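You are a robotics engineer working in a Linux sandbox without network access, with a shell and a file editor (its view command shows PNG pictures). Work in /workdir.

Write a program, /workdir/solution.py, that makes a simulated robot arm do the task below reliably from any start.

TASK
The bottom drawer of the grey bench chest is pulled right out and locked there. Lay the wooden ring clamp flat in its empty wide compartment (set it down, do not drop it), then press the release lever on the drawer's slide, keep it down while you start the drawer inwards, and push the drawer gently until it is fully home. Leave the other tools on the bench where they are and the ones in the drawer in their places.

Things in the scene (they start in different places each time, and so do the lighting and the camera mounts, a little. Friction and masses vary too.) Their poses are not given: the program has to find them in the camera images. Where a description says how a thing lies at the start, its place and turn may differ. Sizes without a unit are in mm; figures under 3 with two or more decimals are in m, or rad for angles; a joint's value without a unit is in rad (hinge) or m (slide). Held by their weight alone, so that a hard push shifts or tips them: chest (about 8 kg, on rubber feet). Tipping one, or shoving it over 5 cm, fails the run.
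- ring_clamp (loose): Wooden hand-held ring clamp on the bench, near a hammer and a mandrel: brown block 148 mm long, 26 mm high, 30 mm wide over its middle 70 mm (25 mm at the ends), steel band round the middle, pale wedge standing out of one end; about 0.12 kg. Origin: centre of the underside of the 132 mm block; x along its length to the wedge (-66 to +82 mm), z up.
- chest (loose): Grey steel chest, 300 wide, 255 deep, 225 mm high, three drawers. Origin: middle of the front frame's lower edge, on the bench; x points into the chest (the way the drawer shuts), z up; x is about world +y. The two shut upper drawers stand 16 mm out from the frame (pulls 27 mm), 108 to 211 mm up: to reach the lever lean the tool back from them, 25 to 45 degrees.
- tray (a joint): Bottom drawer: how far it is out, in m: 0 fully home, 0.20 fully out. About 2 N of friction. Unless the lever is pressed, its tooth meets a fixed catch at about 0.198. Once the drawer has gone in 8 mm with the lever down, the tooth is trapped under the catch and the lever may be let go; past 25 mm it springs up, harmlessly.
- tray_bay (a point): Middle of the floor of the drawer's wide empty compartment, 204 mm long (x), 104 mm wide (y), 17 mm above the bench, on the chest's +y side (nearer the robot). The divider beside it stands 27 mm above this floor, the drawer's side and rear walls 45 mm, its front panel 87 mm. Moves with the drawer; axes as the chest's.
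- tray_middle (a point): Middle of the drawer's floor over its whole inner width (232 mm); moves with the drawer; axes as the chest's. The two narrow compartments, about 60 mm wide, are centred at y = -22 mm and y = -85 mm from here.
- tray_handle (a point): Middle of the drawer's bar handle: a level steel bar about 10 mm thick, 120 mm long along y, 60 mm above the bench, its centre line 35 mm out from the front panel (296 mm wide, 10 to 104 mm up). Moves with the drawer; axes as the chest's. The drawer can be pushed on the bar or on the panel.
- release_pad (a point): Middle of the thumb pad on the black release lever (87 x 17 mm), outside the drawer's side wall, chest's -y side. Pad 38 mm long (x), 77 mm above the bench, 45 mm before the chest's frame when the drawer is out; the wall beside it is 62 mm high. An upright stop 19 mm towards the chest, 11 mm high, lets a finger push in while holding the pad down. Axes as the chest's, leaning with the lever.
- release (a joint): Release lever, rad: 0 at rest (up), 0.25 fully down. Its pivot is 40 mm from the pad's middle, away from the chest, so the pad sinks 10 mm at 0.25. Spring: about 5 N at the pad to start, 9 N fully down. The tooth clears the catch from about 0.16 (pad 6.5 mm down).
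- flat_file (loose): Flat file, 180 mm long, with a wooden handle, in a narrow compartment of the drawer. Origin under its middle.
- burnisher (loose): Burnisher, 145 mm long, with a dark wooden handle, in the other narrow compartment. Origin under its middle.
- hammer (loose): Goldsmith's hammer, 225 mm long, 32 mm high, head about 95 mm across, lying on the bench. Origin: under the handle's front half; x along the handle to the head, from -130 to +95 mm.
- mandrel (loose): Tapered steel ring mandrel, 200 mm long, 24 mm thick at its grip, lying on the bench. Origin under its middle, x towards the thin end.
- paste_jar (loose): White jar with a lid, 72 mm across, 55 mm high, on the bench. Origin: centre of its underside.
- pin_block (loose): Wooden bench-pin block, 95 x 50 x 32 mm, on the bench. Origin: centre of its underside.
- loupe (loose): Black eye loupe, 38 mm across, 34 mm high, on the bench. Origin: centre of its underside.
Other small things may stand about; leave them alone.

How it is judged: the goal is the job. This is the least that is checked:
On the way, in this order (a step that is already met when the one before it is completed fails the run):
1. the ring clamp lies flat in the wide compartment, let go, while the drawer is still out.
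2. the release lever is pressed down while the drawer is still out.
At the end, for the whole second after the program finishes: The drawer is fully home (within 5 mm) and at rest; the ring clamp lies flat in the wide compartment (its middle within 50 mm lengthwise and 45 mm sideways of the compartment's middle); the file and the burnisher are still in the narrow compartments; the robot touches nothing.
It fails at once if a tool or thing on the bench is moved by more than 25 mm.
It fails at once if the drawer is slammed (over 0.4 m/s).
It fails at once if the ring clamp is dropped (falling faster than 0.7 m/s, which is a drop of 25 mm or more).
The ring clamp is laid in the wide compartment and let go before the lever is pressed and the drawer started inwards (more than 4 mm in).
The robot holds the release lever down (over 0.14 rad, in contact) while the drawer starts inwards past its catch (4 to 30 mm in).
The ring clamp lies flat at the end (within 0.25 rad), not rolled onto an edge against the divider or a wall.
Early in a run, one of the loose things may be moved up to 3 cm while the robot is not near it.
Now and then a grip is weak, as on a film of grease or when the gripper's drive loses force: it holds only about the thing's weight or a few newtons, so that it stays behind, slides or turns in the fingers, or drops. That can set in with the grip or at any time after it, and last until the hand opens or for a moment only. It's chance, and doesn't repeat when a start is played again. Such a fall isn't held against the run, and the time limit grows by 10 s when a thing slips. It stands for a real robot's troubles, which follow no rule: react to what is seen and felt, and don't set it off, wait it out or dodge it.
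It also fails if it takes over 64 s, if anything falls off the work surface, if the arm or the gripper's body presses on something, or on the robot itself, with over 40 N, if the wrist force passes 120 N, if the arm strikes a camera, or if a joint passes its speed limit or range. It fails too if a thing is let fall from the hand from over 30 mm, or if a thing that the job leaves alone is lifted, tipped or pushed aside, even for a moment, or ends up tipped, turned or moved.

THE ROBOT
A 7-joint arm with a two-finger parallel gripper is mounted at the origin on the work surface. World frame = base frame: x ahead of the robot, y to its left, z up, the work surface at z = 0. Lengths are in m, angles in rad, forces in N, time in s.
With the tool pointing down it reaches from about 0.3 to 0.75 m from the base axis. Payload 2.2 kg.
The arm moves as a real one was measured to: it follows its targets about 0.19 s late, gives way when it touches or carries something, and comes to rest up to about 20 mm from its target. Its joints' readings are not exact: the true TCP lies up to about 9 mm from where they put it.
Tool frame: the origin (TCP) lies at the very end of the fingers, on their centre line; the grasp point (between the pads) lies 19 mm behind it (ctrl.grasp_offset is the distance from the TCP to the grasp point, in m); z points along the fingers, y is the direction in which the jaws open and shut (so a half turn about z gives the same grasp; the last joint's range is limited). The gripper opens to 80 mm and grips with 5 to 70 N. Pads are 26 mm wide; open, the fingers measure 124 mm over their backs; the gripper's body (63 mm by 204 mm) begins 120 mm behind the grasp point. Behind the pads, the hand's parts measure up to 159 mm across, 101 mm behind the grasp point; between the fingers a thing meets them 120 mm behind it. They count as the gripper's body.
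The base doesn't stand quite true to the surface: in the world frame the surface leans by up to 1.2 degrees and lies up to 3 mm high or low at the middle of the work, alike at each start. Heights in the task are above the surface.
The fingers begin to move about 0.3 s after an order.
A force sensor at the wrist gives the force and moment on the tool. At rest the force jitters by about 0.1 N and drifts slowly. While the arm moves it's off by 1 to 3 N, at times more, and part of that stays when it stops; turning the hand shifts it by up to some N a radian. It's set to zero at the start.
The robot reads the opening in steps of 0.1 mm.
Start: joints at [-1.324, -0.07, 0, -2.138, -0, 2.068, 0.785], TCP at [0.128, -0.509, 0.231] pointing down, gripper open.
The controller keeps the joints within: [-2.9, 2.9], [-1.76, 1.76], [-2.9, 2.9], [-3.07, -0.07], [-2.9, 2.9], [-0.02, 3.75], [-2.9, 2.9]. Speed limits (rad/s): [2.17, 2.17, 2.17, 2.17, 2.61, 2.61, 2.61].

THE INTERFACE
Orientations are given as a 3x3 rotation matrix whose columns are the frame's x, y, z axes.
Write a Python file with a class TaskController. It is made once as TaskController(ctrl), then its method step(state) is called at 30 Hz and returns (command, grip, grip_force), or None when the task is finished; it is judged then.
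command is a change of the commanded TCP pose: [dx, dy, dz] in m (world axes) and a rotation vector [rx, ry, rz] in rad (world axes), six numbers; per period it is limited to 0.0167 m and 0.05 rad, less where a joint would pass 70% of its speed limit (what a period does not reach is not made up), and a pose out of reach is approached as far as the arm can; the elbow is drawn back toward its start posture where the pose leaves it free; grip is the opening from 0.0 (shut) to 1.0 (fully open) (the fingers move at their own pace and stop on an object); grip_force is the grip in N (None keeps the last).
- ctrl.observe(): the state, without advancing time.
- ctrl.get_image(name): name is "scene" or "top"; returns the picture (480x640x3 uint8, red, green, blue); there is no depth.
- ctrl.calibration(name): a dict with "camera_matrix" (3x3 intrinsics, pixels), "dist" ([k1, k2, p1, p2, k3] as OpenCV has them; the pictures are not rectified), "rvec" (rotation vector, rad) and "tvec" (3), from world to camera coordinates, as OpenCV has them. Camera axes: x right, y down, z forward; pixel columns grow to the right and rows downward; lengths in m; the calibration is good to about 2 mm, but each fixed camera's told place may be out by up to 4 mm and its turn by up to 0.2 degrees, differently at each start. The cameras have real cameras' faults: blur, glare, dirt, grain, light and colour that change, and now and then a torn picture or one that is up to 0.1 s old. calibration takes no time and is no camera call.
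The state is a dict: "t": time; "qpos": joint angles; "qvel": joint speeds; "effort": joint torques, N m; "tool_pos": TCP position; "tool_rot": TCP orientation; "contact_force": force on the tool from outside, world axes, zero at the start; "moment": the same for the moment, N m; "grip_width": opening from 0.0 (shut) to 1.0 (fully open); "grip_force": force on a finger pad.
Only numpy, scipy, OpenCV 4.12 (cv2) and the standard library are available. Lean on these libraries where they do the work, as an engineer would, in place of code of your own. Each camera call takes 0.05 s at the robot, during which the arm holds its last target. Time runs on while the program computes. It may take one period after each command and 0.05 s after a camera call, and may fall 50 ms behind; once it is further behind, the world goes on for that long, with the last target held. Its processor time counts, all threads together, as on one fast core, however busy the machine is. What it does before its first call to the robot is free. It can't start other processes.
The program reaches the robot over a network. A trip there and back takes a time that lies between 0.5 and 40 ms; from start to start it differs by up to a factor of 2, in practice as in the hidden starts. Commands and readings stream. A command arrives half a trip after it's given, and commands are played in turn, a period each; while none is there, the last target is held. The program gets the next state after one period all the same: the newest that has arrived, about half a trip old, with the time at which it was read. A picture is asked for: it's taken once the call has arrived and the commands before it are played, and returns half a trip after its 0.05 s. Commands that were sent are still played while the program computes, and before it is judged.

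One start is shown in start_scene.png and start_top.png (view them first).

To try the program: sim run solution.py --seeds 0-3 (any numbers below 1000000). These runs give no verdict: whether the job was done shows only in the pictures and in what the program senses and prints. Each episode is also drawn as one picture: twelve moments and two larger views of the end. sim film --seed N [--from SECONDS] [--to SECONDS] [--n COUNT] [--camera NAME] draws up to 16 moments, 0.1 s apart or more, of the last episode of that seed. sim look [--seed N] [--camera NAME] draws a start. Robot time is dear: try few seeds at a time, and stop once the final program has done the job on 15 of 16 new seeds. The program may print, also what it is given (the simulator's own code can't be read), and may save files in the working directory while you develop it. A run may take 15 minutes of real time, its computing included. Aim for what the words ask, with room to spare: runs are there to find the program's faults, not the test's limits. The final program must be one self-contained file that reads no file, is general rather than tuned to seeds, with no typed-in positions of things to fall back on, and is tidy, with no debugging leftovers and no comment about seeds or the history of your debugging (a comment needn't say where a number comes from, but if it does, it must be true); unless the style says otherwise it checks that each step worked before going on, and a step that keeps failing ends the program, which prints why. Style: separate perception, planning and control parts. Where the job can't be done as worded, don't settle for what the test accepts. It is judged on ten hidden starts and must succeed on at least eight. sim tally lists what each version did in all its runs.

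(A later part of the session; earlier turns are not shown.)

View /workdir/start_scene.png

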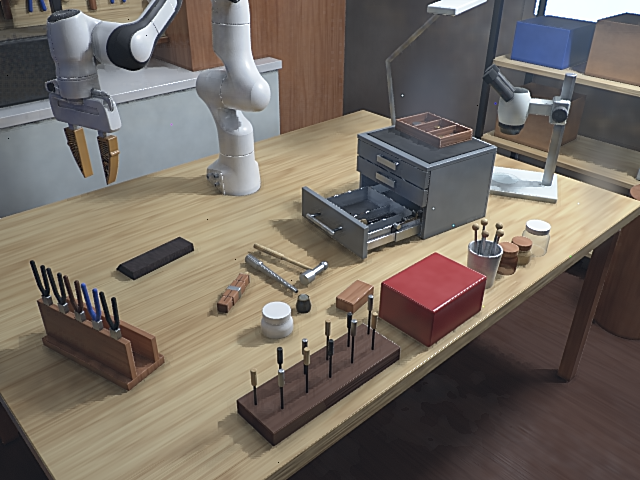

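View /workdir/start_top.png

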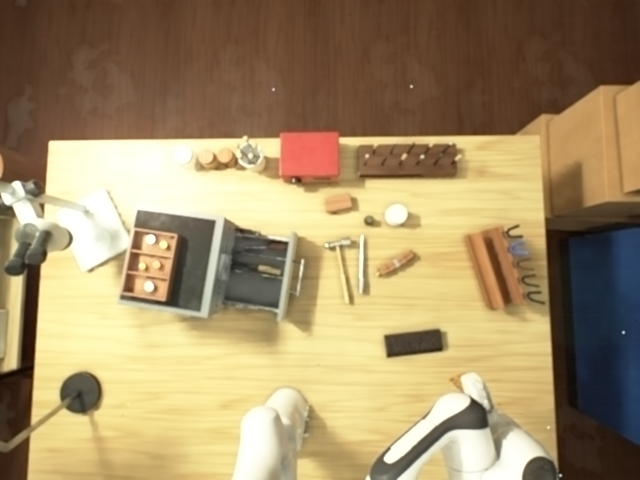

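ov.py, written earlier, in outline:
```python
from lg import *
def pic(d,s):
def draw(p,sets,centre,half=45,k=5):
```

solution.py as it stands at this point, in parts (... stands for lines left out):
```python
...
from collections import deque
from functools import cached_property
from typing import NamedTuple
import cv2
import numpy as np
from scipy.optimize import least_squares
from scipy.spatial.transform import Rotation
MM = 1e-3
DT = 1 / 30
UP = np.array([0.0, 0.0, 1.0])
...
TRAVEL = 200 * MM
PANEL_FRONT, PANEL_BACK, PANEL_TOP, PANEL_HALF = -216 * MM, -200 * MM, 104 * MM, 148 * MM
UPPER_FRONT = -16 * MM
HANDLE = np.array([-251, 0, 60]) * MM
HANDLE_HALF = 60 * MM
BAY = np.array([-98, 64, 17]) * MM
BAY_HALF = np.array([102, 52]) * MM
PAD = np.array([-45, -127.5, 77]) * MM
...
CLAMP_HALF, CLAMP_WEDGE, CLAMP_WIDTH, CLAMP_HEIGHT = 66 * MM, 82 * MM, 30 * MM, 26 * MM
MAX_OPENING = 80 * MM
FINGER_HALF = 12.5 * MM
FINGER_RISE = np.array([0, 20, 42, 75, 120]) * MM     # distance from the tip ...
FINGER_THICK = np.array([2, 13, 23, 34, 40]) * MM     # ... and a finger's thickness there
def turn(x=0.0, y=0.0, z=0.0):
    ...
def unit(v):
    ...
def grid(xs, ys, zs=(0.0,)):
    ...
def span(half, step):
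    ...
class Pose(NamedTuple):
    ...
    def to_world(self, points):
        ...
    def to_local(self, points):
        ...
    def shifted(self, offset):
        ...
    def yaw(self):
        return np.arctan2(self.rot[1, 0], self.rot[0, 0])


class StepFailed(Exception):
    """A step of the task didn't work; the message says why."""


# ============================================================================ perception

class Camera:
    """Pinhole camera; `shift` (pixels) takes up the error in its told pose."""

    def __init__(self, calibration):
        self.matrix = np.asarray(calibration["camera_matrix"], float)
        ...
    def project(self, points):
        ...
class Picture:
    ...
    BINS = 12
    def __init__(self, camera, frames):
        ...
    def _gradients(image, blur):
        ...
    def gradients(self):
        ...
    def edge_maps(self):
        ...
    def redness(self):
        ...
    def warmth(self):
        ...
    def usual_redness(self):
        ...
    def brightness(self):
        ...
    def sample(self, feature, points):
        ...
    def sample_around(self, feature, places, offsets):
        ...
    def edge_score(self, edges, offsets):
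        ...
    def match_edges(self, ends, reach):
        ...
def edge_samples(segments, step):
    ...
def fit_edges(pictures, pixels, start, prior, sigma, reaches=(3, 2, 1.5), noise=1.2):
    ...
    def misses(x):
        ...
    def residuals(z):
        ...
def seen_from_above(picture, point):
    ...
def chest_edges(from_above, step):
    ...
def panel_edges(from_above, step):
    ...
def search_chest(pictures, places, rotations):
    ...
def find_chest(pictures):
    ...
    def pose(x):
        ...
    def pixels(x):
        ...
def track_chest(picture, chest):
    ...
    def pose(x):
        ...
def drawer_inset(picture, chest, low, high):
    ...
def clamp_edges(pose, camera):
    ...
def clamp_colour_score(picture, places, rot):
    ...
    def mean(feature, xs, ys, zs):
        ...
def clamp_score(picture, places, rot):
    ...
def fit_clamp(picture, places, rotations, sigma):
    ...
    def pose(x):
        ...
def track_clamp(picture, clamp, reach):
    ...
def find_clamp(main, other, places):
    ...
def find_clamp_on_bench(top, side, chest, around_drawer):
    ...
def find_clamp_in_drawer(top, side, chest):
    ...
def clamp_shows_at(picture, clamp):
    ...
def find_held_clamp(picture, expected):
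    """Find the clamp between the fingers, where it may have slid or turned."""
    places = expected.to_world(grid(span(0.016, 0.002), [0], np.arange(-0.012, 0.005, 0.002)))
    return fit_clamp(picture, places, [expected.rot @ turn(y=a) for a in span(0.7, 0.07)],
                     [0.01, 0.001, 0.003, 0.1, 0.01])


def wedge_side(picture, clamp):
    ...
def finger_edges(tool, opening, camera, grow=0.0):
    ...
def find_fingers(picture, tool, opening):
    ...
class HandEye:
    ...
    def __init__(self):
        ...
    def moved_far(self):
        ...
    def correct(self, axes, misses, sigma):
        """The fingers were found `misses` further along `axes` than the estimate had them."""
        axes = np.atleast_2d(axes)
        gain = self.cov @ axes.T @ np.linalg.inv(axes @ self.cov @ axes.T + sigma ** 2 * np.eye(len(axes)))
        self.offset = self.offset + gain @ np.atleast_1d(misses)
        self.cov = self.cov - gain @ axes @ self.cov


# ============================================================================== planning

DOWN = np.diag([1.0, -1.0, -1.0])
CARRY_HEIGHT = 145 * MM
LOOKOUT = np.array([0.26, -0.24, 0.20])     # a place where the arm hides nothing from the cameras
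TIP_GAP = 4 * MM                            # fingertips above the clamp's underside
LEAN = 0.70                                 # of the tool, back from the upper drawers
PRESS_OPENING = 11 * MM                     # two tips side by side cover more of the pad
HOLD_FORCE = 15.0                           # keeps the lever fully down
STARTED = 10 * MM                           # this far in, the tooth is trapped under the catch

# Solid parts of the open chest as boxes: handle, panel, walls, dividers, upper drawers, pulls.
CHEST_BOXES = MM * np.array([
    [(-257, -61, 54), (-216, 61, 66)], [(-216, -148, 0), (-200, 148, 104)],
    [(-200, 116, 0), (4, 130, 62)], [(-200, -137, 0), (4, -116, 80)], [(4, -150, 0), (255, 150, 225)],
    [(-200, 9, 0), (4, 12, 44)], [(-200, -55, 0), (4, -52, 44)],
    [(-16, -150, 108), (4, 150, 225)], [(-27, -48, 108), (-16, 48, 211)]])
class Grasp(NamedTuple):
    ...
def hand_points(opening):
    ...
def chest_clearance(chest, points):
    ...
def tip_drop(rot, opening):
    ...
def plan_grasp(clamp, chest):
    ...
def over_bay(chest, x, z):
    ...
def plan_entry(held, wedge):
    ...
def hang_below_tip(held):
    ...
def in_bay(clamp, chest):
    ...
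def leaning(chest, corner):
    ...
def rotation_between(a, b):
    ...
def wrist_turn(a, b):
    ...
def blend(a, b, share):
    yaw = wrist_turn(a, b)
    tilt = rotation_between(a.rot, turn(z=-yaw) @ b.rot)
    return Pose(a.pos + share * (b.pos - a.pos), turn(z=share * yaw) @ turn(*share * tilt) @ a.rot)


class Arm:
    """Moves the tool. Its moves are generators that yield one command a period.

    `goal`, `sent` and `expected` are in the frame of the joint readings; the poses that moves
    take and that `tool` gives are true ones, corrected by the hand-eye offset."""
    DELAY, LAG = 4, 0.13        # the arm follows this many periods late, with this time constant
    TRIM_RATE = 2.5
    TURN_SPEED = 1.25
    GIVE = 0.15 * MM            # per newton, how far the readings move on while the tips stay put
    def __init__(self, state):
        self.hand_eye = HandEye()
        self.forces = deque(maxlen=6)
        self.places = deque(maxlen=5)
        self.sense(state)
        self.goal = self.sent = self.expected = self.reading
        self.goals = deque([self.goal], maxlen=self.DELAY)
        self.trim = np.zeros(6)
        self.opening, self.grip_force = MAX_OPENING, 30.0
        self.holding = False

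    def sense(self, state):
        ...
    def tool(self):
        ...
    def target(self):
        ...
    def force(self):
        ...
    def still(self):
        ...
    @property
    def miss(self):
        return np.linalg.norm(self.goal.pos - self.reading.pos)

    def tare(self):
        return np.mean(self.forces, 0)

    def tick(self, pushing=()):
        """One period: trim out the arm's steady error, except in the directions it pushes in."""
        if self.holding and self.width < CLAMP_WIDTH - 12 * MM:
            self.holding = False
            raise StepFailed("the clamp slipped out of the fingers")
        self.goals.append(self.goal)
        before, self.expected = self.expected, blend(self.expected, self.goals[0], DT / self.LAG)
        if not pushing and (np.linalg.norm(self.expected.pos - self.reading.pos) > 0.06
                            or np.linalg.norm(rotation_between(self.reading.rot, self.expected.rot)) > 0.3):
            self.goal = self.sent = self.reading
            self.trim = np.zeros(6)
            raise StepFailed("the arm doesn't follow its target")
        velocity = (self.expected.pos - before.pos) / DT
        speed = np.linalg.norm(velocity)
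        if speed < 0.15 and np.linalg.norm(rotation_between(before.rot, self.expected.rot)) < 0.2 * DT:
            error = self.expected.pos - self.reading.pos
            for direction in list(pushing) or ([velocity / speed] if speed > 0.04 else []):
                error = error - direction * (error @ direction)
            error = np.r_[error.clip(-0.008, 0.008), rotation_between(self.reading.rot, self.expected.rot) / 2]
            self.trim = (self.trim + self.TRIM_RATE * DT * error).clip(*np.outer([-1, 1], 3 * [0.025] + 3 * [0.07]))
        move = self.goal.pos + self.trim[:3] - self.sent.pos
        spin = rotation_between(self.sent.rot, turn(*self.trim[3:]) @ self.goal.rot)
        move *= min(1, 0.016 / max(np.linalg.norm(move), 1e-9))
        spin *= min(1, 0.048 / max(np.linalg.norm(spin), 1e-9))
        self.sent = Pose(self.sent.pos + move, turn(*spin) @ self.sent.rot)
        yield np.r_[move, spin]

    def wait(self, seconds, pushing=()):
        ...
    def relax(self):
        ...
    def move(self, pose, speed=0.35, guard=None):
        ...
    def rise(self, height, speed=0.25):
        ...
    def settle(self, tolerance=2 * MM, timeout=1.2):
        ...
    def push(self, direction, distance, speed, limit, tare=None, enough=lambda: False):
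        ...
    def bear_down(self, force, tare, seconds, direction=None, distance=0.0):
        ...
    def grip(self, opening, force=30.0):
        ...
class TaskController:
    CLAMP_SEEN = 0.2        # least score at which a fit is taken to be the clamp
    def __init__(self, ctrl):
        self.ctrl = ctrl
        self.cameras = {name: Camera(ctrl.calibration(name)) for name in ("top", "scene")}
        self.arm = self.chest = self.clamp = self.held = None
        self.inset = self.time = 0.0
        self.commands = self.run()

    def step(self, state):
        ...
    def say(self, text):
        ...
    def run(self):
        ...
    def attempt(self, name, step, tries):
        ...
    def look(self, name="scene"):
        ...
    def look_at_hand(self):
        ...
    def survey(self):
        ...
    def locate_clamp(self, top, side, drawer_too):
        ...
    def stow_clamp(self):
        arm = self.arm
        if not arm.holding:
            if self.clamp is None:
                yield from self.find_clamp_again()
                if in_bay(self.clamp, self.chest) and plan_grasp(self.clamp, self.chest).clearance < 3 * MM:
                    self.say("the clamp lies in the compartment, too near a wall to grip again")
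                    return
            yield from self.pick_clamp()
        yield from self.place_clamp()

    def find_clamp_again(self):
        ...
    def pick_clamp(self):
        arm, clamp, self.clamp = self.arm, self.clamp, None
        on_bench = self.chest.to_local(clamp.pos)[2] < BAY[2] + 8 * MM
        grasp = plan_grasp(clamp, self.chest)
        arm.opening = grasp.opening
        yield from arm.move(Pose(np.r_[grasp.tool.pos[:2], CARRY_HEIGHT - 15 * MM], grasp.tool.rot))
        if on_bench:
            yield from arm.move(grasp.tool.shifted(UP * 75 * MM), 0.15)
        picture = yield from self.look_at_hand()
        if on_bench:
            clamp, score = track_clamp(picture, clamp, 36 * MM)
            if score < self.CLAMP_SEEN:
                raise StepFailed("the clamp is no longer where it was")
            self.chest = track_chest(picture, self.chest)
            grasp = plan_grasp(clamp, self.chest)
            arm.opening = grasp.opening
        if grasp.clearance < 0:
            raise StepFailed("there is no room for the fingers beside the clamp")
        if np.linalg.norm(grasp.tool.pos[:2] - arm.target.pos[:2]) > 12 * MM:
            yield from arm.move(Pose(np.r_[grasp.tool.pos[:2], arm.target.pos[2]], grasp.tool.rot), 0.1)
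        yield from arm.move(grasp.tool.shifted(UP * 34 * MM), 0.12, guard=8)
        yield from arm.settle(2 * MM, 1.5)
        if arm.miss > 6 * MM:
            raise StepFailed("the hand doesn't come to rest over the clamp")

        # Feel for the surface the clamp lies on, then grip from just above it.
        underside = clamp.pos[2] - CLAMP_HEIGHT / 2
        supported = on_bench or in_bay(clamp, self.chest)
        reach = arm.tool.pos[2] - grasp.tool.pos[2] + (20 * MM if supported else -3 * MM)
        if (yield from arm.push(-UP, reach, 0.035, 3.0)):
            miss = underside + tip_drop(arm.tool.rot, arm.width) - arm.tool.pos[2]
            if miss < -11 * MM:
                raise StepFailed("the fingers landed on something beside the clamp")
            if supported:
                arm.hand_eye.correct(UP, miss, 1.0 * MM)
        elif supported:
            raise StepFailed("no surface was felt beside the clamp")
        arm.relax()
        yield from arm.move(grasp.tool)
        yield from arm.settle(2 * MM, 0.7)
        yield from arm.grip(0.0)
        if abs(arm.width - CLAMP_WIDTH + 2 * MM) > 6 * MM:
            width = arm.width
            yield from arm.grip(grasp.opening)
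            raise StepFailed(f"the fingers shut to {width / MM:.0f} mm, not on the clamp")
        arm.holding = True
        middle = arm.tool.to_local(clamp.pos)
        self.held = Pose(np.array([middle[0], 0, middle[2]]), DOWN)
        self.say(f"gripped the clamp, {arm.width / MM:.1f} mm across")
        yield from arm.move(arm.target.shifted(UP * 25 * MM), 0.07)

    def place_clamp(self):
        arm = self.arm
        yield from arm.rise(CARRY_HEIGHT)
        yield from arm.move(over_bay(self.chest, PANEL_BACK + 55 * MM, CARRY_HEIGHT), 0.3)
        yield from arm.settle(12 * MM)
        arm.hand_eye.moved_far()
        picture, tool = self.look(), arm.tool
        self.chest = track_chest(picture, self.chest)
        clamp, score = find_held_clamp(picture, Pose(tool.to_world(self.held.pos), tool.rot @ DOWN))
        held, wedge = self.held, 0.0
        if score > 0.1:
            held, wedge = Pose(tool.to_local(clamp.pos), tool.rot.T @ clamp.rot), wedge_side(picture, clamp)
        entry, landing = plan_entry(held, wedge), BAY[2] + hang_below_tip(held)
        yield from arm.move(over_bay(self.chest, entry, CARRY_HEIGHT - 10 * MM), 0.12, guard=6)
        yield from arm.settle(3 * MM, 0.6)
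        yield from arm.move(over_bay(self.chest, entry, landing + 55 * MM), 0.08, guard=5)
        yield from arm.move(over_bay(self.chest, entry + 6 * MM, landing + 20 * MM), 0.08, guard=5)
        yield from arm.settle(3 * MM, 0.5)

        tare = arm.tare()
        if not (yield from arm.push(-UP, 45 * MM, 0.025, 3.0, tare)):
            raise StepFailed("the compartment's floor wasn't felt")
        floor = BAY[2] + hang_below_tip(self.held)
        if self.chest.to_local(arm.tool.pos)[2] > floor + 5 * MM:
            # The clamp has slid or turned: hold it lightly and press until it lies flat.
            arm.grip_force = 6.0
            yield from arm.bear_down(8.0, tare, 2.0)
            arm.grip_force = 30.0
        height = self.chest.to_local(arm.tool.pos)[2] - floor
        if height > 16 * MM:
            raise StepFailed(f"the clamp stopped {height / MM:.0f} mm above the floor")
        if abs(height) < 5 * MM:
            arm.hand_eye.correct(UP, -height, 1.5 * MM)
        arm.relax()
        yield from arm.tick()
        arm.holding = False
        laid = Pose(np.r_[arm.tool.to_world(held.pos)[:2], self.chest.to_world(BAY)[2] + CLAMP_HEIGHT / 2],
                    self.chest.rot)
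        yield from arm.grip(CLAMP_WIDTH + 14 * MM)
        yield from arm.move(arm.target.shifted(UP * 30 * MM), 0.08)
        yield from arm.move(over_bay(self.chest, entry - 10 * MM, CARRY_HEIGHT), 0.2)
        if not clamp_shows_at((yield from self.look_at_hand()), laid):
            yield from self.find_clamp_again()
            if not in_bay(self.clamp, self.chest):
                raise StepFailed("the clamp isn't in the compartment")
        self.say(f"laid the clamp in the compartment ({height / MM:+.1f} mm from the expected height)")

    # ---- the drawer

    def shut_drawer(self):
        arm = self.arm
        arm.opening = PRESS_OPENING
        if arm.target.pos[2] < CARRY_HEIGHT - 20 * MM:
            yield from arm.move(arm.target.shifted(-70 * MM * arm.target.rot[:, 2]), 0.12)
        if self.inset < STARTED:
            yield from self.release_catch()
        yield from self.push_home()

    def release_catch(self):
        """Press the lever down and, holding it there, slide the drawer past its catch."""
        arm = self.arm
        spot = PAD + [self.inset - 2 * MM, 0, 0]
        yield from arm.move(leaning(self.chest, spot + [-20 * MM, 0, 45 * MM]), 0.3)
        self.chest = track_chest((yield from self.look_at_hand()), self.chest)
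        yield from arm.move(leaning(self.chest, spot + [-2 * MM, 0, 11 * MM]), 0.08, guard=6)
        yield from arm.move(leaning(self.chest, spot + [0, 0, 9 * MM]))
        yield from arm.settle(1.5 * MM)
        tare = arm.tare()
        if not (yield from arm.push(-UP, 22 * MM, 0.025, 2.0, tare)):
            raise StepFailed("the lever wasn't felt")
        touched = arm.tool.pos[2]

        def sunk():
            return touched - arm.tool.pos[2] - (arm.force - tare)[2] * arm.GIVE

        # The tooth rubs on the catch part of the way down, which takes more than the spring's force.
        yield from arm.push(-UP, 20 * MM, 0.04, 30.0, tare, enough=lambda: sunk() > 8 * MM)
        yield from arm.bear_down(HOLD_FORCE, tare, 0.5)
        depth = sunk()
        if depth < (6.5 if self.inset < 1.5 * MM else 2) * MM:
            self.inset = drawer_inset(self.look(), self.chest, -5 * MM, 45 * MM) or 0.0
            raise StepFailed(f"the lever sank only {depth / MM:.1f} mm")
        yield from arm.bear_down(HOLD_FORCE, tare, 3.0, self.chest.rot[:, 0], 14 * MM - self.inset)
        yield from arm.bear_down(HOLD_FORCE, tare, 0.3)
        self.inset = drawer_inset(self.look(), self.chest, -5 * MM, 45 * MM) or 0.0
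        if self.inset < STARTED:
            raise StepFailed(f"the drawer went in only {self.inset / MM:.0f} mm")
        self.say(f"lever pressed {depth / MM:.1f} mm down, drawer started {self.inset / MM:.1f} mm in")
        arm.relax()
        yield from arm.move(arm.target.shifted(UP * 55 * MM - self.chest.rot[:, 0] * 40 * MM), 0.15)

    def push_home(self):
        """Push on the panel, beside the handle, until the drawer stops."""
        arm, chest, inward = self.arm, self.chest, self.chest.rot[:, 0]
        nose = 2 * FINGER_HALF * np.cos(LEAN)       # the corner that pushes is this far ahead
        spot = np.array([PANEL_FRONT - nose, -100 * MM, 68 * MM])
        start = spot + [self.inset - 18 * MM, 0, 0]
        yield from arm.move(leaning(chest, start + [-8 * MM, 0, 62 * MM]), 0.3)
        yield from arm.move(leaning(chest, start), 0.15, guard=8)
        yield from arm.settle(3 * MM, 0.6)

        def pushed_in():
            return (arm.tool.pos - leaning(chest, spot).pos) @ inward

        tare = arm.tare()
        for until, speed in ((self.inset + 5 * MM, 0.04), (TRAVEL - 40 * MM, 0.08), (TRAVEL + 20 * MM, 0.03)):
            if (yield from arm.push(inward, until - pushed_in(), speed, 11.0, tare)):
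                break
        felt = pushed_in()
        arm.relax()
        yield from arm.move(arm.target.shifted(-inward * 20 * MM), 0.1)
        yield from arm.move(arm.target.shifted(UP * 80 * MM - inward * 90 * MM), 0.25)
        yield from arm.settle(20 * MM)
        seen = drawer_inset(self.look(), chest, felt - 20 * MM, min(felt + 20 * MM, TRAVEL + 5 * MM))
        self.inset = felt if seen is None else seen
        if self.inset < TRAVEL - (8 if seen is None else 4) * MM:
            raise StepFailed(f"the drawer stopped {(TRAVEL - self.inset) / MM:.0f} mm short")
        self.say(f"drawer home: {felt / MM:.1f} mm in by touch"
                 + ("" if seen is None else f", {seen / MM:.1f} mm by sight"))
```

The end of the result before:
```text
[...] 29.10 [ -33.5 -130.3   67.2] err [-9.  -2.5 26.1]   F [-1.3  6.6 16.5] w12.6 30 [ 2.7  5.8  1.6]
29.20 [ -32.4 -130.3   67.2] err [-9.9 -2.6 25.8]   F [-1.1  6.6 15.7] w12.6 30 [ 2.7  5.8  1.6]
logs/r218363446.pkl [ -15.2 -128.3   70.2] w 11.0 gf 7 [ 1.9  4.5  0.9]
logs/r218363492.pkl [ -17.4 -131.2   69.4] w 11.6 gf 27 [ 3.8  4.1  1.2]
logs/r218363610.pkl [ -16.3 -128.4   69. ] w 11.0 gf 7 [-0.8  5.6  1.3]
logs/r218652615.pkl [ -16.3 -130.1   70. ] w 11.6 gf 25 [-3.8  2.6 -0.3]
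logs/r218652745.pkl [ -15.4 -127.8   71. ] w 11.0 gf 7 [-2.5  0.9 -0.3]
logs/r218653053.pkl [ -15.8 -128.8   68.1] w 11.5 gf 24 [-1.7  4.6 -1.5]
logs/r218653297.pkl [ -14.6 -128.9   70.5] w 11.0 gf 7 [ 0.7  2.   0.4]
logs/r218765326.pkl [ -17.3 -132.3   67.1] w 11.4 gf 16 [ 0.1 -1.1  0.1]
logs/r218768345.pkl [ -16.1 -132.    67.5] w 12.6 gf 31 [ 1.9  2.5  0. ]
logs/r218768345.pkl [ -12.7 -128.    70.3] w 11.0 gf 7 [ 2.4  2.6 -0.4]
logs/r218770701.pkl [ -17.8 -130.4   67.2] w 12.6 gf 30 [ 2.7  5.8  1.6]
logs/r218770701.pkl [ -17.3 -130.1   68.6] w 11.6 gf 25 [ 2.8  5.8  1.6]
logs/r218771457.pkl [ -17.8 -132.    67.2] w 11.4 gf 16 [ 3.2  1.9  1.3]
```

```bash
cd /workdir; for v in 0 1 2; do cat solution.py devtail.py > dev$((v+5)).py; cat >> dev$((v+5)).py <<E
    def run(s):
        yield from s.survey();arm=s.arm;arm.opening=0
        yield from arm.move(leaning(s.chest,np.array([-.3,-.1,.16])))
        spot=PAD+[[-2,-2,-8][$v]*MM,1.5*MM,0]
        yield from arm.move(leaning(s.chest, spot + [-20 * MM, 0, 45 * MM]), 0.3)
        yield from s.look_at_hand()
        yield from arm.move(leaning(s.chest, spot + UP * 9 * MM), 0.08)
        yield from arm.settle(1.5*MM);tare=arm.tare()
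        yield from arm.push(-UP,40*MM,.025,2,tare);z=arm.tool.pos[2];X,Y,_=s.chest.rot.T
        for i in range(90):
            F=arm.force-tare;v=-UP*.03+Y*5*MM*(F@Y)+X*5*MM*(F@X-[0,4,0][$v])
            arm.goal=arm.goal.shifted(v*DT);yield from arm.tick([X,Y,UP])
            if i%3==0: print(np.round(s.chest.to_local(arm.tool.pos)*1e3,1),np.round(F@s.chest.rot,1))
            if F[2]>24: break
        print('inset',drawer_inset(s.look(), s.chest, -5 * MM, 45 * MM))
E
sim run dev$((v+5)).py --seeds 8 > /tmp/o$v & done; wait; paste /tmp/o0 /tmp/o1 /tmp/o2 | cut -c1-200
```

```text
seed 8: ran (12.76 s, 0.29 s of it while the program computed)	seed 8: ran (12.22 s, 0.49 s of it while the program computed)	seed 8: ran (13.17 s, 0.57 s of it while the program computed)
  peaks (forces smoothed over 0.04 s; joint_speed as a share of its limit): {'wrist_N': 23.9, 'joint_speed': 0.46}	  peaks (forces smoothed over 0.04 s; joint_speed as a share of its limit): {'wrist_N
  printed:	  printed:	  printed:
    /workdir/logs/r219054574.pkl	    /workdir/logs/r219054671.pkl	    /workdir/logs/r219054576.pkl
    [ -37.5 -125.2   84.5] [-0.4  0.6  2.7]	    [ -37.6 -125.6   84.3] [-0.5  0.6  2.5]	    [ -43.4 -125.1   83.7] [-0.7  1.2  2.9]
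    [ -37.4 -125.1   84.1] [-0.7  1.7  3.3]	    [ -37.5 -125.7   84.2] [-1.   1.   3.4]	    [ -43.4 -125.1   83.6] [-1.1  2.2  3.5]
    [ -37.2 -125.    83.5] [-0.5  1.5  3.6]	    [ -37.6 -125.6   83.7] [-0.7  1.1  3.8]	    [ -43.2 -124.9   83. ] [-1.   1.7  4.1]
    [ -36.9 -125.    82.3] [-0.5  1.2  4.1]	    [ -37.6 -125.5   82.7] [0.  0.6 4.5]	    [ -42.9 -124.8   81.8] [-0.9  1.2  4.7]
    [ -36.5 -124.9   80.6] [-0.6  1.   5. ]	    [ -37.6 -125.4   81.4] [0.9 0.5 5.2]	    [ -42.6 -124.8   80.3] [-0.8  1.2  5.3]
    [ -36.6 -124.9   80. ] [-1.6  1.8  7.7]	    [ -37.6 -125.4   80.3] [1.5 0.4 5.9]	    [ -42.6 -124.8   79.7] [-1.4  2.9  7.6]
    [ -36.6 -124.8   79.6] [-1.2  2.5  7.9]	    [ -37.7 -125.5   79.8] [1.9 1.  7.7]	    [ -42.6 -124.8   79.4] [-1.4  3.8  8.9]
    [ -36.6 -124.9   79.2] [-1.5  2.7  9.3]	    [ -37.7 -125.5   79.5] [2.1 1.7 8.8]	    [ -42.6 -124.8   78.9] [-1.4  3.3  9.6]
    [ -36.6 -124.9   78.9] [-1.6  3.7 10.6]	    [ -37.8 -125.3   79. ] [2.2 2.1 9.9]	    [ -42.7 -124.6   78.7] [-1.8  3.2 11.1]
    [ -36.7 -124.8   78.7] [-1.7  3.5 11.9]	    [ -37.8 -125.3   78.6] [ 2.3  2.  11. ]	    [ -42.7 -124.5   78.5] [-1.4  2.4 11.5]
    [ -36.7 -124.6   78.5] [-1.6  2.7 12.5]	    [ -37.8 -125.2   78.4] [ 2.3  2.3 12.1]	    [ -42.7 -124.4   78.2] [-1.5  2.4 13. ]
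    [ -36.7 -124.5   78.1] [-1.4  2.6 13.8]	    [ -37.8 -125.1   78.2] [ 2.3  1.7 13.1]	    [ -42.7 -124.4   77.9] [-1.5  2.3 14.6]
    [ -36.8 -124.5   77.8] [-1.7  2.7 15.3]	    [ -37.8 -125.1   77.9] [ 2.3  1.6 14.4]	    [ -42.7 -124.3   77.6] [-1.6  2.2 15.7]
    [ -36.7 -124.4   77.5] [-1.6  2.5 16.9]	    [ -37.8 -125.1   77.6] [ 2.5  1.6 15.4]	    [ -42.8 -124.3   77.4] [-1.6  2.2 17. ]
    [ -36.7 -124.4   77.3] [-1.7  2.5 17.9]	    [ -37.8 -125.1   77.4] [ 2.5  1.9 16.8]	    [ -42.8 -124.3   77.1] [-1.6  2.3 18.3]
    [ -36.7 -124.4   76.9] [-1.6  2.3 19.2]	    [ -37.8 -125.    77. ] [ 2.4  2.1 17.9]	    [ -42.8 -124.2   76.9] [-1.5  2.2 19.5]
    [ -36.7 -124.3   76.4] [-1.5  2.2 20.1]	    [ -37.8 -125.    76.7] [ 2.5  2.  19.6]	    [ -42.8 -124.2   76.6] [-1.4  2.2 20.7]
    [ -36.3 -123.8   72.5] [ 1.6  0.1 14.4]	    [ -37.7 -125.    76.3] [ 2.6  1.9 20.5]	    [ -42.8 -124.2   76.3] [-1.2  2.1 21.9]
    [ -34.6 -124.7   70.4] [-1.6  1.9 25.6]	    [ -37.6 -124.9   75.5] [ 2.9  1.7 20.8]	    [ -42.7 -124.1   75.9] [-1.2  1.8 22.7]
    inset 0.0015941364204220807	    [ -36.4 -124.8   69.2] [ 5.8 -1.  16.2]	    [ -42.2 -123.7   72.7] [ 1.5  0.1 17.2]
seed 8 drawn, picture: /workdir/pics/film_30_8.png	    inset 0.0005125880270177036	    [ -40.4 -124.6   70.6] [-2.1  2.  29.7]
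1 run	seed 8 drawn, picture: /workdir/pics/film_29_8.png	    inset 0.0015677873595908855
	1 run	seed 8 drawn, picture: /workdir/pics/film_31_8.png
		1 run
```

```bash
cd /workdir; rm dev5.py dev6.py dev7.py; python3 - <<'E'
s=open('solution.py').read()
def rep(a,b):
    global s
    assert s.count(a)==1,(a,s.count(a));s=s.replace(a,b)
a=s.index('    def tick(self');b=s.index('# ====================================================================','class Arm' and s.index('    def tick(self'))
s=s[:a]+'''    def tick(self, loose=()):
        """One period. The arm's steady error is trimmed out, except in the `loose` directions."""
        self.goals.append(self.goal)
        before, self.expected = self.expected, blend(self.expected, self.goals[0], DT / self.LAG)
        error = self.expected.pos - self.reading.pos
        twist = rotation_between(self.reading.rot, self.expected.rot)
        self.watch(np.linalg.norm(error) > (0.13 if loose else 0.06) or np.linalg.norm(twist) > 0.3)

        velocity = (self.expected.pos - before.pos) / DT
        speed = np.linalg.norm(velocity)
        if speed < 0.15 and np.linalg.norm(rotation_between(before.rot, self.expected.rot)) < 0.2 * DT:
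            for direction in loose or ([velocity / speed] if speed > 0.04 else []):
                error = error - direction * (error @ direction)
            change = self.TRIM_RATE * DT * np.r_[error.clip(-0.008, 0.008), twist / 2]
            self.trim = (self.trim + change).clip(-self.TRIM_LIMIT, self.TRIM_LIMIT)

        move = self.goal.pos + self.trim[:3] - self.sent.pos
        spin = rotation_between(self.sent.rot, turn(*self.trim[3:]) @ self.goal.rot)
        move *= min(1, 0.016 / max(np.linalg.norm(move), 1e-9))
        spin *= min(1, 0.048 / max(np.linalg.norm(spin), 1e-9))
        self.sent = Pose(self.sent.pos + move, turn(*spin) @ self.sent.rot)
        yield np.r_[move, spin]

    def watch(self, astray):
        """End the step if the clamp is lost, the hand bumps into something or the arm is astray."""
        if self.holding and self.width < CLAMP_WIDTH - 12 * MM:
            self.holding = False
            raise StepFailed("the clamp slipped out of the fingers")
        if self.guard and np.linalg.norm(self.force - self.guard[0]) > self.guard[1]:
            raise StepFailed("the hand met something on its way")
        if astray:
            if np.linalg.norm(self.force) < 20:     # not held back, so commands were cut short
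                self.goal = self.sent = self.reading
                self.trim = np.zeros(6)
            raise StepFailed("the arm doesn't follow its target")

    def wait(self, seconds):
        for _ in range(round(seconds / DT)):
            yield from self.tick()

    def relax(self):
        """Take the place the tool is at as the goal, which ends any pushing."""
        self.goal = self.expected = Pose(self.reading.pos, self.goal.rot)
        self.goals = deque([self.goal], maxlen=self.DELAY)
        self.guard = None

    def move(self, pose, speed=0.35, guard=None):
        """Move straight, at most at `speed`. Until the next move, a force over `guard` is a failure."""
        start, end = self.goal, pose.shifted(-self.hand_eye.offset)
        self.guard = guard and (self.tare(), guard)
        distance = np.linalg.norm(end.pos - start.pos)
        angle = max(np.linalg.norm(rotation_between(start.rot, end.rot)), abs(wrist_turn(start, end)))
        seconds = max(1.5 * distance / speed, 1.5 * angle / self.TURN_SPEED,
                      np.sqrt(6 * distance / self.ACCELERATION), DT)
        for u in np.linspace(0, 1, int(np.ceil(seconds / DT)) + 1)[1:]:
            self.goal = blend(start, end, u * u * (3 - 2 * u))
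            yield from self.tick()

    def rise(self, height, speed=0.25):
        """Go straight up to a height, if below it."""
        if self.target.pos[2] < height:
            yield from self.move(self.target.shifted(UP * (height - self.target.pos[2])), speed)

    def settle(self, tolerance=2 * MM, timeout=1.2):
        for _ in range(round(timeout / DT)):
            yield from self.tick()
            if self.still and self.miss < tolerance:
                return

    def drive(self, velocity, tare, loose, yielding):
        """One period at a velocity, giving way to the force along `yielding` (if not None)."""
        if yielding is not None:
            velocity = velocity + yielding * self.ADMITTANCE * ((self.force - tare) @ yielding)
            loose = [*loose, yielding]
        self.guard = None
        self.goal = self.goal.shifted(velocity * DT)
        yield from self.tick(loose)

    def push(self, direction, distance, speed, limit, tare, yielding=None, enough=lambda: False):
        """Advance by `distance`, or until `enough()`; True if `limit` newtons stop the tool first."""
        start = self.reading.pos
        while (self.reading.pos - start) @ direction < distance and not enough():
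            if (tare - self.force) @ direction > limit:
                return True
            yield from self.drive(direction * speed, tare, [direction], yielding)
        return False

    def downward_velocity(self, force, tare):
        return UP * np.clip(self.ADMITTANCE * ((self.force - tare)[2] - force), -0.03, 0.03)

    def bear_down(self, force, tare, seconds, yielding=None):
        """Keep pressing down with `force`."""
        for _ in range(round(seconds / DT)):
            yield from self.drive(self.downward_velocity(force, tare), tare, [UP], yielding)

    def slide(self, direction, distance, limit, force, tare):
        """Press down with `force` while going `distance` along a level direction, or until blocked."""
        start, across = self.reading.pos, np.cross(UP, direction)
        while (self.reading.pos - start) @ direction < distance and (tare - self.force) @ direction < limit:
            velocity = self.downward_velocity(force, tare) + 0.02 * direction
            yield from self.drive(velocity, tare, [UP, direction], across)
        lead = (self.goal.pos - self.reading.pos) @ direction
        self.goal = self.goal.shifted(-0.6 * lead * direction)

    def grip(self, opening):
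        """Order an opening and wait for the fingers to come to rest."""
        self.opening, self.grip_force = opening, GRIP_FORCE
        widths = deque(maxlen=4)
        for n in range(round(2.0 / DT)):
            yield from self.tick()
            widths.append(self.width)
            if n * DT > 0.55 and max(widths) - min(widths) < 0.3 * MM:
                return


'''+s[b:]
rep('''    TURN_SPEED = 1.25
''','''    TRIM_LIMIT = np.array(3 * [0.025] + 3 * [0.07])
    TURN_SPEED, ACCELERATION = 1.25, 1.2
    ADMITTANCE = 4.5 * MM       # per second and newton
''')
rep("MAX_OPENING, 30.0\n        self.holding = False","MAX_OPENING, GRIP_FORCE\n        self.holding, self.guard = False, None")
rep("PRESS_OPENING = 11 * MM                     # two tips side by side cover more of the pad\n","GRIP_FORCE = 30.0\n")
rep("            arm.grip_force = 30.0\n","            arm.grip_force = GRIP_FORCE\n")
rep("arm.push(-UP, reach, 0.035, 3.0)","arm.push(-UP, reach, 0.035, 3.0, arm.tare())")
rep("yield from arm.bear_down(8.0, tare, 2.0)","yield from arm.bear_down(8.0, tare, 1.5)")
rep("if height > 16 * MM:","if height > 21 * MM:")
rep("np.arange(-0.012, 0.005, 0.002)","np.arange(-0.020, 0.005, 0.002)")
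rep('''                if in_bay(self.clamp, self.chest) and plan_grasp(self.clamp, self.chest).clearance < 3 * MM:
                    self.say("the clamp lies in the compartment, too near a wall to grip again")
''','''                if in_bay(self.clamp, self.chest):
                    self.say("the clamp has come to lie on the compartment's floor")
''')
rep("supported = on_bench or in_bay(clamp, self.chest)\n","supported = on_bench\n")
s=s.replace("        supported = on_bench\n","").replace("supported","on_bench")
a=s.index('    def shut_drawer')
s=s[:a]+'''    def shut_drawer(self):
        arm = self.arm
        arm.opening = 0.0
        if arm.target.pos[2] < CARRY_HEIGHT - 20 * MM:
            yield from arm.move(arm.target.shifted(-70 * MM * arm.target.rot[:, 2]), 0.12)
        if self.inset < STARTED:
            yield from self.release_catch()
        yield from self.push_home()

    def release_catch(self):
        """Press the lever down and, holding it there, slide the drawer past its catch."""
        arm = self.arm
        spot = PAD + [self.inset - 2 * MM, self.lever_aims[0], 0]
        yield from arm.move(leaning(self.chest, spot + [-20 * MM, 0, 45 * MM]), 0.3)
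        self.chest = track_chest((yield from self.look_at_hand()), self.chest)
        inward, across, _ = self.chest.rot.T
        yield from arm.move(leaning(self.chest, spot + [-2 * MM, 0, 11 * MM]), 0.08, guard=6)
        yield from arm.move(leaning(self.chest, spot + [0, 0, 9 * MM]), guard=6)
        yield from arm.settle(1.5 * MM)
        tare = arm.tare()
        if not (yield from arm.push(-UP, 20 * MM, 0.025, 2.0, tare)):
            self.lever_aims.rotate()
            raise StepFailed("the lever wasn't felt")
        touched = arm.tool.pos[2]

        def sunk():
            return touched - arm.tool.pos[2] - (arm.force - tare)[2] * arm.GIVE

        # The lever sticks half way down, and it takes well over the spring's force to get it past.
        yield from arm.push(-UP, 20 * MM, 0.035, 36.0, tare, across, enough=lambda: sunk() > 6.5 * MM)
        yield from arm.bear_down(HOLD_FORCE, tare, 0.5, across)
        depth = sunk()
        if depth > 19 * MM:
            self.lever_aims.rotate()
        held_down = (6.5 if self.inset < 1.5 * MM else 2) * MM < depth <= 19 * MM
        if held_down:
            yield from arm.slide(inward, 14 * MM - self.inset, 14.0, HOLD_FORCE, tare)
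            yield from arm.bear_down(HOLD_FORCE, tare, 0.3, across)
        self.inset = drawer_inset(self.look(), self.chest, -5 * MM, 45 * MM) or 0.0
        outcome = f"fingers went {depth / MM:.1f} mm down on the lever, drawer {self.inset / MM:.1f} mm in"
        if self.inset < STARTED:
            raise StepFailed(outcome)
        self.say(outcome)
        arm.relax()
        yield from arm.move(arm.target.shifted(UP * 55 * MM - inward * 30 * MM), 0.15)

    def push_home(self):
        """Push on the panel, beside the handle, until the drawer stops."""
        arm, chest, inward = self.arm, self.chest, self.chest.rot[:, 0]
        nose = 2 * FINGER_HALF * np.cos(LEAN)       # the corner that pushes is this far ahead
        spot = np.array([PANEL_FRONT - nose, -105 * MM, 68 * MM])
        start = spot + [self.inset - 28 * MM, 0, 0]
        yield from arm.move(leaning(chest, start + [-5 * MM, 0, 62 * MM]), 0.3)
        yield from arm.move(leaning(chest, start), 0.15, guard=8)
        yield from arm.settle(5 * MM, 0.5)

        def pushed_in():
            return (arm.tool.pos - leaning(chest, spot).pos) @ inward

        tare, blocked = arm.tare(), False
        for until, speed in ((self.inset + 2 * MM, 0.05), (TRAVEL - 42 * MM, 0.1), (TRAVEL + 20 * MM, 0.03)):
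            blocked = blocked or (yield from arm.push(inward, until - pushed_in(), speed, 12.0, tare))
        felt = pushed_in()
        arm.relax()
        yield from arm.move(arm.target.shifted(-inward * 20 * MM), 0.1)
        yield from arm.move(arm.target.shifted(UP * 80 * MM - inward * 90 * MM), 0.25)
        yield from arm.settle(20 * MM, 0.7)
        seen = drawer_inset(self.look(), chest, felt - 20 * MM, min(felt + 20 * MM, TRAVEL + 3 * MM))
        self.inset = felt if seen is None else seen
        if not blocked or self.inset < TRAVEL - (8 if seen is None else 4) * MM:
            raise StepFailed(f"the drawer stopped {(TRAVEL - self.inset) / MM:.0f} mm short")
        self.say(f"drawer home: {felt / MM:.1f} mm in by touch"
                 + ("" if seen is None else f", {seen / MM:.1f} mm by sight"))
'''
rep('''        self.inset = self.time = 0.0
''','''        self.inset = self.time = 0.0
        self.lever_aims = deque(np.array([1.5, 6.5, -3.5]) * MM)    # sideways; the next after a miss
''')
open('solution.py','w').write(s)
E
cat > /tmp/g.py <<'E'
import sys;sys.path.insert(0,'.')
from ov import *
import glob
for f in sorted(glob.glob('logs/*.pkl')):
    d=pickle.load(open(f,'rb'))
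    if not any('laid' in m[1] for m in d['M']): continue
    S=d['S'];P=[pic(d,s) for s in S[:5]];ch=Pose(*S[2]['chest'])
    cl,sc=find_clamp_on_bench(P[0],P[1],ch,False);c2,s2=track_clamp(P[2],cl,.036);ch2=track_chest(P[2],ch);ch3=track_chest(P[3],ch)
    T=Pose(*S[3]['tool']);h,s3=find_held_clamp(P[3],Pose(T.to_world(S[3]['held'][0]),T.rot@DOWN))
    g=plan_grasp(cl,ch)
    print(f[-8:-4],'%.2f %.2f %.2f'%(sc,s2,s3),(c2.pos-cl.pos)[:2]*1e3,(ch2.pos-ch.pos)[:2]*1e3,(ch3.pos-ch.pos)[:2]*1e3,'held',(T.to_local(h.pos)-S[3]['held'][0])*1e3,'%.2f w%.1f'%(h.rot[2,0],wedge_side(P[3],h)),'cl %.0f op %.0f'%(g.clearance*1e3,g.opening*1e3), 'last %.1f'%(1e3*(drawer_inset(pic(d,S[-1]),Pose(*d['chest']),.18,.203) or 0)))
E
python3 /tmp/g.py; cat solution.py devtail.py > dev.py; sim run dev.py --seeds 8-15 | grep -v drawn
```

```text
4715 0.41 0.39 0.29 [10.4 -6.7] [-0.2 -0. ] [ 0.9 -0. ] held [-2.   0.3  0.3] 0.03 w-1.0 cl 52 op 56 last 204.7
4747 0.45 0.44 0.21 [18.1 -5.5] [ 0.   0.1] [ 0.   0.2] held [-5.  -0.1 -0.4] -0.01 w-1.0 cl 105 op 56 last 203.3
3446 0.41 0.40 0.27 [10.2 -6.7] [-0.1  0. ] [ 0.8 -0.1] held [-0.9  0.1  0.7] 0.03 w-1.0 cl 52 op 56 last 201.1
3492 0.43 0.42 0.20 [ 19.2   8.5] [-0.2  0.2] [-0.4 -0. ] held [-10.8   0.   -0.4] 0.01 w-1.0 cl 167 op 56 last 200.8
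3610 0.45 0.44 0.19 [18.2 -5.6] [-0.   0.2] [-0.1  0.2] held [-10.6   0.   -1.5] 0.02 w-1.0 cl 105 op 56 last 197.8
2615 0.35 0.33 0.33 [ 24.6 -14.4] [-0.1  0.4] [-0.1  0.2] held [-2.9  0.   2.7] 0.01 w-1.0 cl 11 op 56 last 200.3
2745 0.38 0.30 0.24 [ 28.5 -15. ] [-0.3 -0.1] [-0.5  0.1] held [-2.8  0.1 -1.2] -0.01 w-1.0 cl 50 op 56 last 202.6
3053 0.28 0.27 0.35 [19.3 -4.9] [-0.2 -0.1] [ 0.1 -0. ] held [-6.1  0.1  2.6] 0.04 w1.0 cl 25 op 56 last 200.9
3297 0.36 0.36 0.21 [ 1.2  1.3] [-0.2  0. ] [-0.1  0. ] held [-13.9   0.1  -1.6] -0.03 w-1.0 cl 134 op 56 last 201.4
5326 0.34 0.34 0.18 [-10.3 -13.8] [-0.1  0.1] [ 0.   0.1] held [-9.6  0.2 -1.2] 0.02 w-1.0 cl 317 op 56 last 201.5
8345 0.34 0.35 0.32 [ 5.9  8.3] [ 0.  -0.1] [-0.3 -0. ] held [-6.2  0.   0.4] 0.03 w1.0 cl 146 op 56 last 198.2
0701 0.35 0.31 0.26 [ 23.    6.8] [-0.1 -0.2] [-0.2  0.1] held [-1.5  0.   0.8] 0.01 w-1.0 cl 11 op 56 last 200.7
1457 0.46 0.45 0.27 [ 0.  -2.2] [ 0.1  0.2] [ 0.   0.1] held [-9.2  0.1  5.1] 0.03 w0.5 cl 283 op 56 last 202.0
seed 8: ran (42.06 s, 0.54 s of it while the program computed)
  peaks (forces smoothed over 0.04 s; joint_speed as a share of its limit): {'wrist_N': 24.11, 'joint_speed': 0.49}
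  printed:
    /workdir/logs/r219223823.pkl
      9.6 s  gripped the clamp, 27.9 mm across
     22.7 s  laid the clamp in the compartment (+2.6 mm from the expected height)
     31.3 s  fingers went 12.0 mm down on the lever, drawer 17.0 mm in
     40.2 s  drawer home: 198.6 mm in by touch, 198.0 mm by sight
     40.2 s  done
seed 9: ran (41.85 s, 0.82 s of it while the program computed)
  peaks (forces smoothed over 0.04 s; joint_speed as a share of its limit): {'wrist_N': 25.33, 'joint_speed': 0.52}
  printed:
    /workdir/logs/r219224175.pkl
     10.5 s  gripped the clamp, 28.0 mm across
     21.8 s  laid the clamp in the compartment (-1.3 mm from the expected height)
     30.9 s  fingers went 11.0 mm down on the lever, drawer 16.9 mm in
     40.0 s  drawer home: 201.2 mm in by touch, 199.5 mm by sight
     40.0 s  done
seed 10: ran (55.81 s, 1.02 s of it while the program computed)
  peaks (forces smoothed over 0.04 s; joint_speed as a share of its limit): {'wrist_N': 18.86, 'joint_speed': 0.57}
  printed:
    /workdir/logs/r219224388.pkl
      9.1 s  gripped the clamp, 27.9 mm across
     21.1 s  laid the clamp in the compartment (+2.0 mm from the expected height)
     29.5 s  shutting the drawer: fingers went 8.1 mm down on the lever, drawer -0.2 mm in
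     37.5 s  shutting the drawer: fingers went 7.8 mm down on the lever, drawer 0.2 mm in
     45.8 s  shutting the drawer: fingers went 8.0 mm down on the lever, drawer 0.1 mm in
     53.9 s  shutting the drawer: fingers went 7.9 mm down on the lever, drawer 0.2 mm in
     53.9 s  giving up: shutting the drawer failed 4 times
seed 11: ran (49.68 s, 1.17 s of it while the program computed)
  peaks (forces smoothed over 0.04 s; joint_speed as a share of its limit): {'wrist_N': 25.15, 'joint_speed': 0.53}
  printed:
    /workdir/logs/r219223952.pkl
     10.6 s  gripped the clamp, 27.8 mm across
     22.6 s  laid the clamp in the compartment (+2.6 mm from the expected height)
     29.6 s  shutting the drawer: fingers went 20.7 mm down on the lever, drawer -0.6 mm in
     39.0 s  fingers went 11.0 mm down on the lever, drawer 19.6 mm in
     47.8 s  drawer home: 197.5 mm in by touch, 199.1 mm by sight
     47.8 s  done
seed 12: ran (46.9 s, 1.38 s of it while the program computed)
  peaks (forces smoothed over 0.04 s; joint_speed as a share of its limit): {'wrist_N': 22.15, 'joint_speed': 0.3}
  printed:
    /workdir/logs/r219368166.pkl
     11.0 s  gripped the clamp, 27.8 mm across
     25.1 s  laid the clamp in the compartment (+3.6 mm from the expected height)
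     36.4 s  fingers went 11.7 mm down on the lever, drawer 18.9 mm in
     45.0 s  drawer home: 198.7 mm in by touch, 198.7 mm by sight
     45.0 s  done
seed 13: ran (46.06 s, 0.77 s of it while the program computed)
  peaks (forces smoothed over 0.04 s; joint_speed as a share of its limit): {'wrist_N': 23.09, 'joint_speed': 0.49}
  printed:
    /workdir/logs/r219368541.pkl
     11.4 s  gripped the clamp, 27.8 mm across
     16.1 s  stowing the clamp: the hand met something on its way
     26.1 s  laid the clamp in the compartment (+3.0 mm from the expected height)
     35.4 s  fingers went 12.3 mm down on the lever, drawer 16.5 mm in
     44.2 s  drawer home: 198.7 mm in by touch, 201.1 mm by sight
     44.2 s  done
seed 14: ran (40.03 s, 0.71 s of it while the program computed)
  peaks (forces smoothed over 0.04 s; joint_speed as a share of its limit): {'wrist_N': 17.28, 'joint_speed': 0.49}
  printed:
    /workdir/logs/r219396338.pkl
     10.5 s  gripped the clamp, 27.9 mm across
     20.6 s  laid the clamp in the compartment (+1.5 mm from the expected height)
     29.2 s  fingers went 8.9 mm down on the lever, drawer 15.0 mm in
     38.1 s  drawer home: 198.9 mm in by touch, 198.3 mm by sight
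     38.1 s  done
seed 15: ran (55.56 s, 1.33 s of it while the program computed)
  peaks (forces smoothed over 0.04 s; joint_speed as a share of its limit): {'wrist_N': 23.17, 'joint_speed': 0.37}
  printed:
    /workdir/logs/r219418918.pkl
     11.2 s  gripped the clamp, 27.8 mm across
     25.6 s  laid the clamp in the compartment (+1.5 mm from the expected height)
     36.3 s  shutting the drawer: fingers went 17.7 mm down on the lever, drawer 1.2 mm in
     45.0 s  fingers went 11.2 mm down on the lever, drawer 17.0 mm in
     53.7 s  drawer home: 199.8 mm in by touch, 198.4 mm by sight
     53.7 s  done
8 run
```

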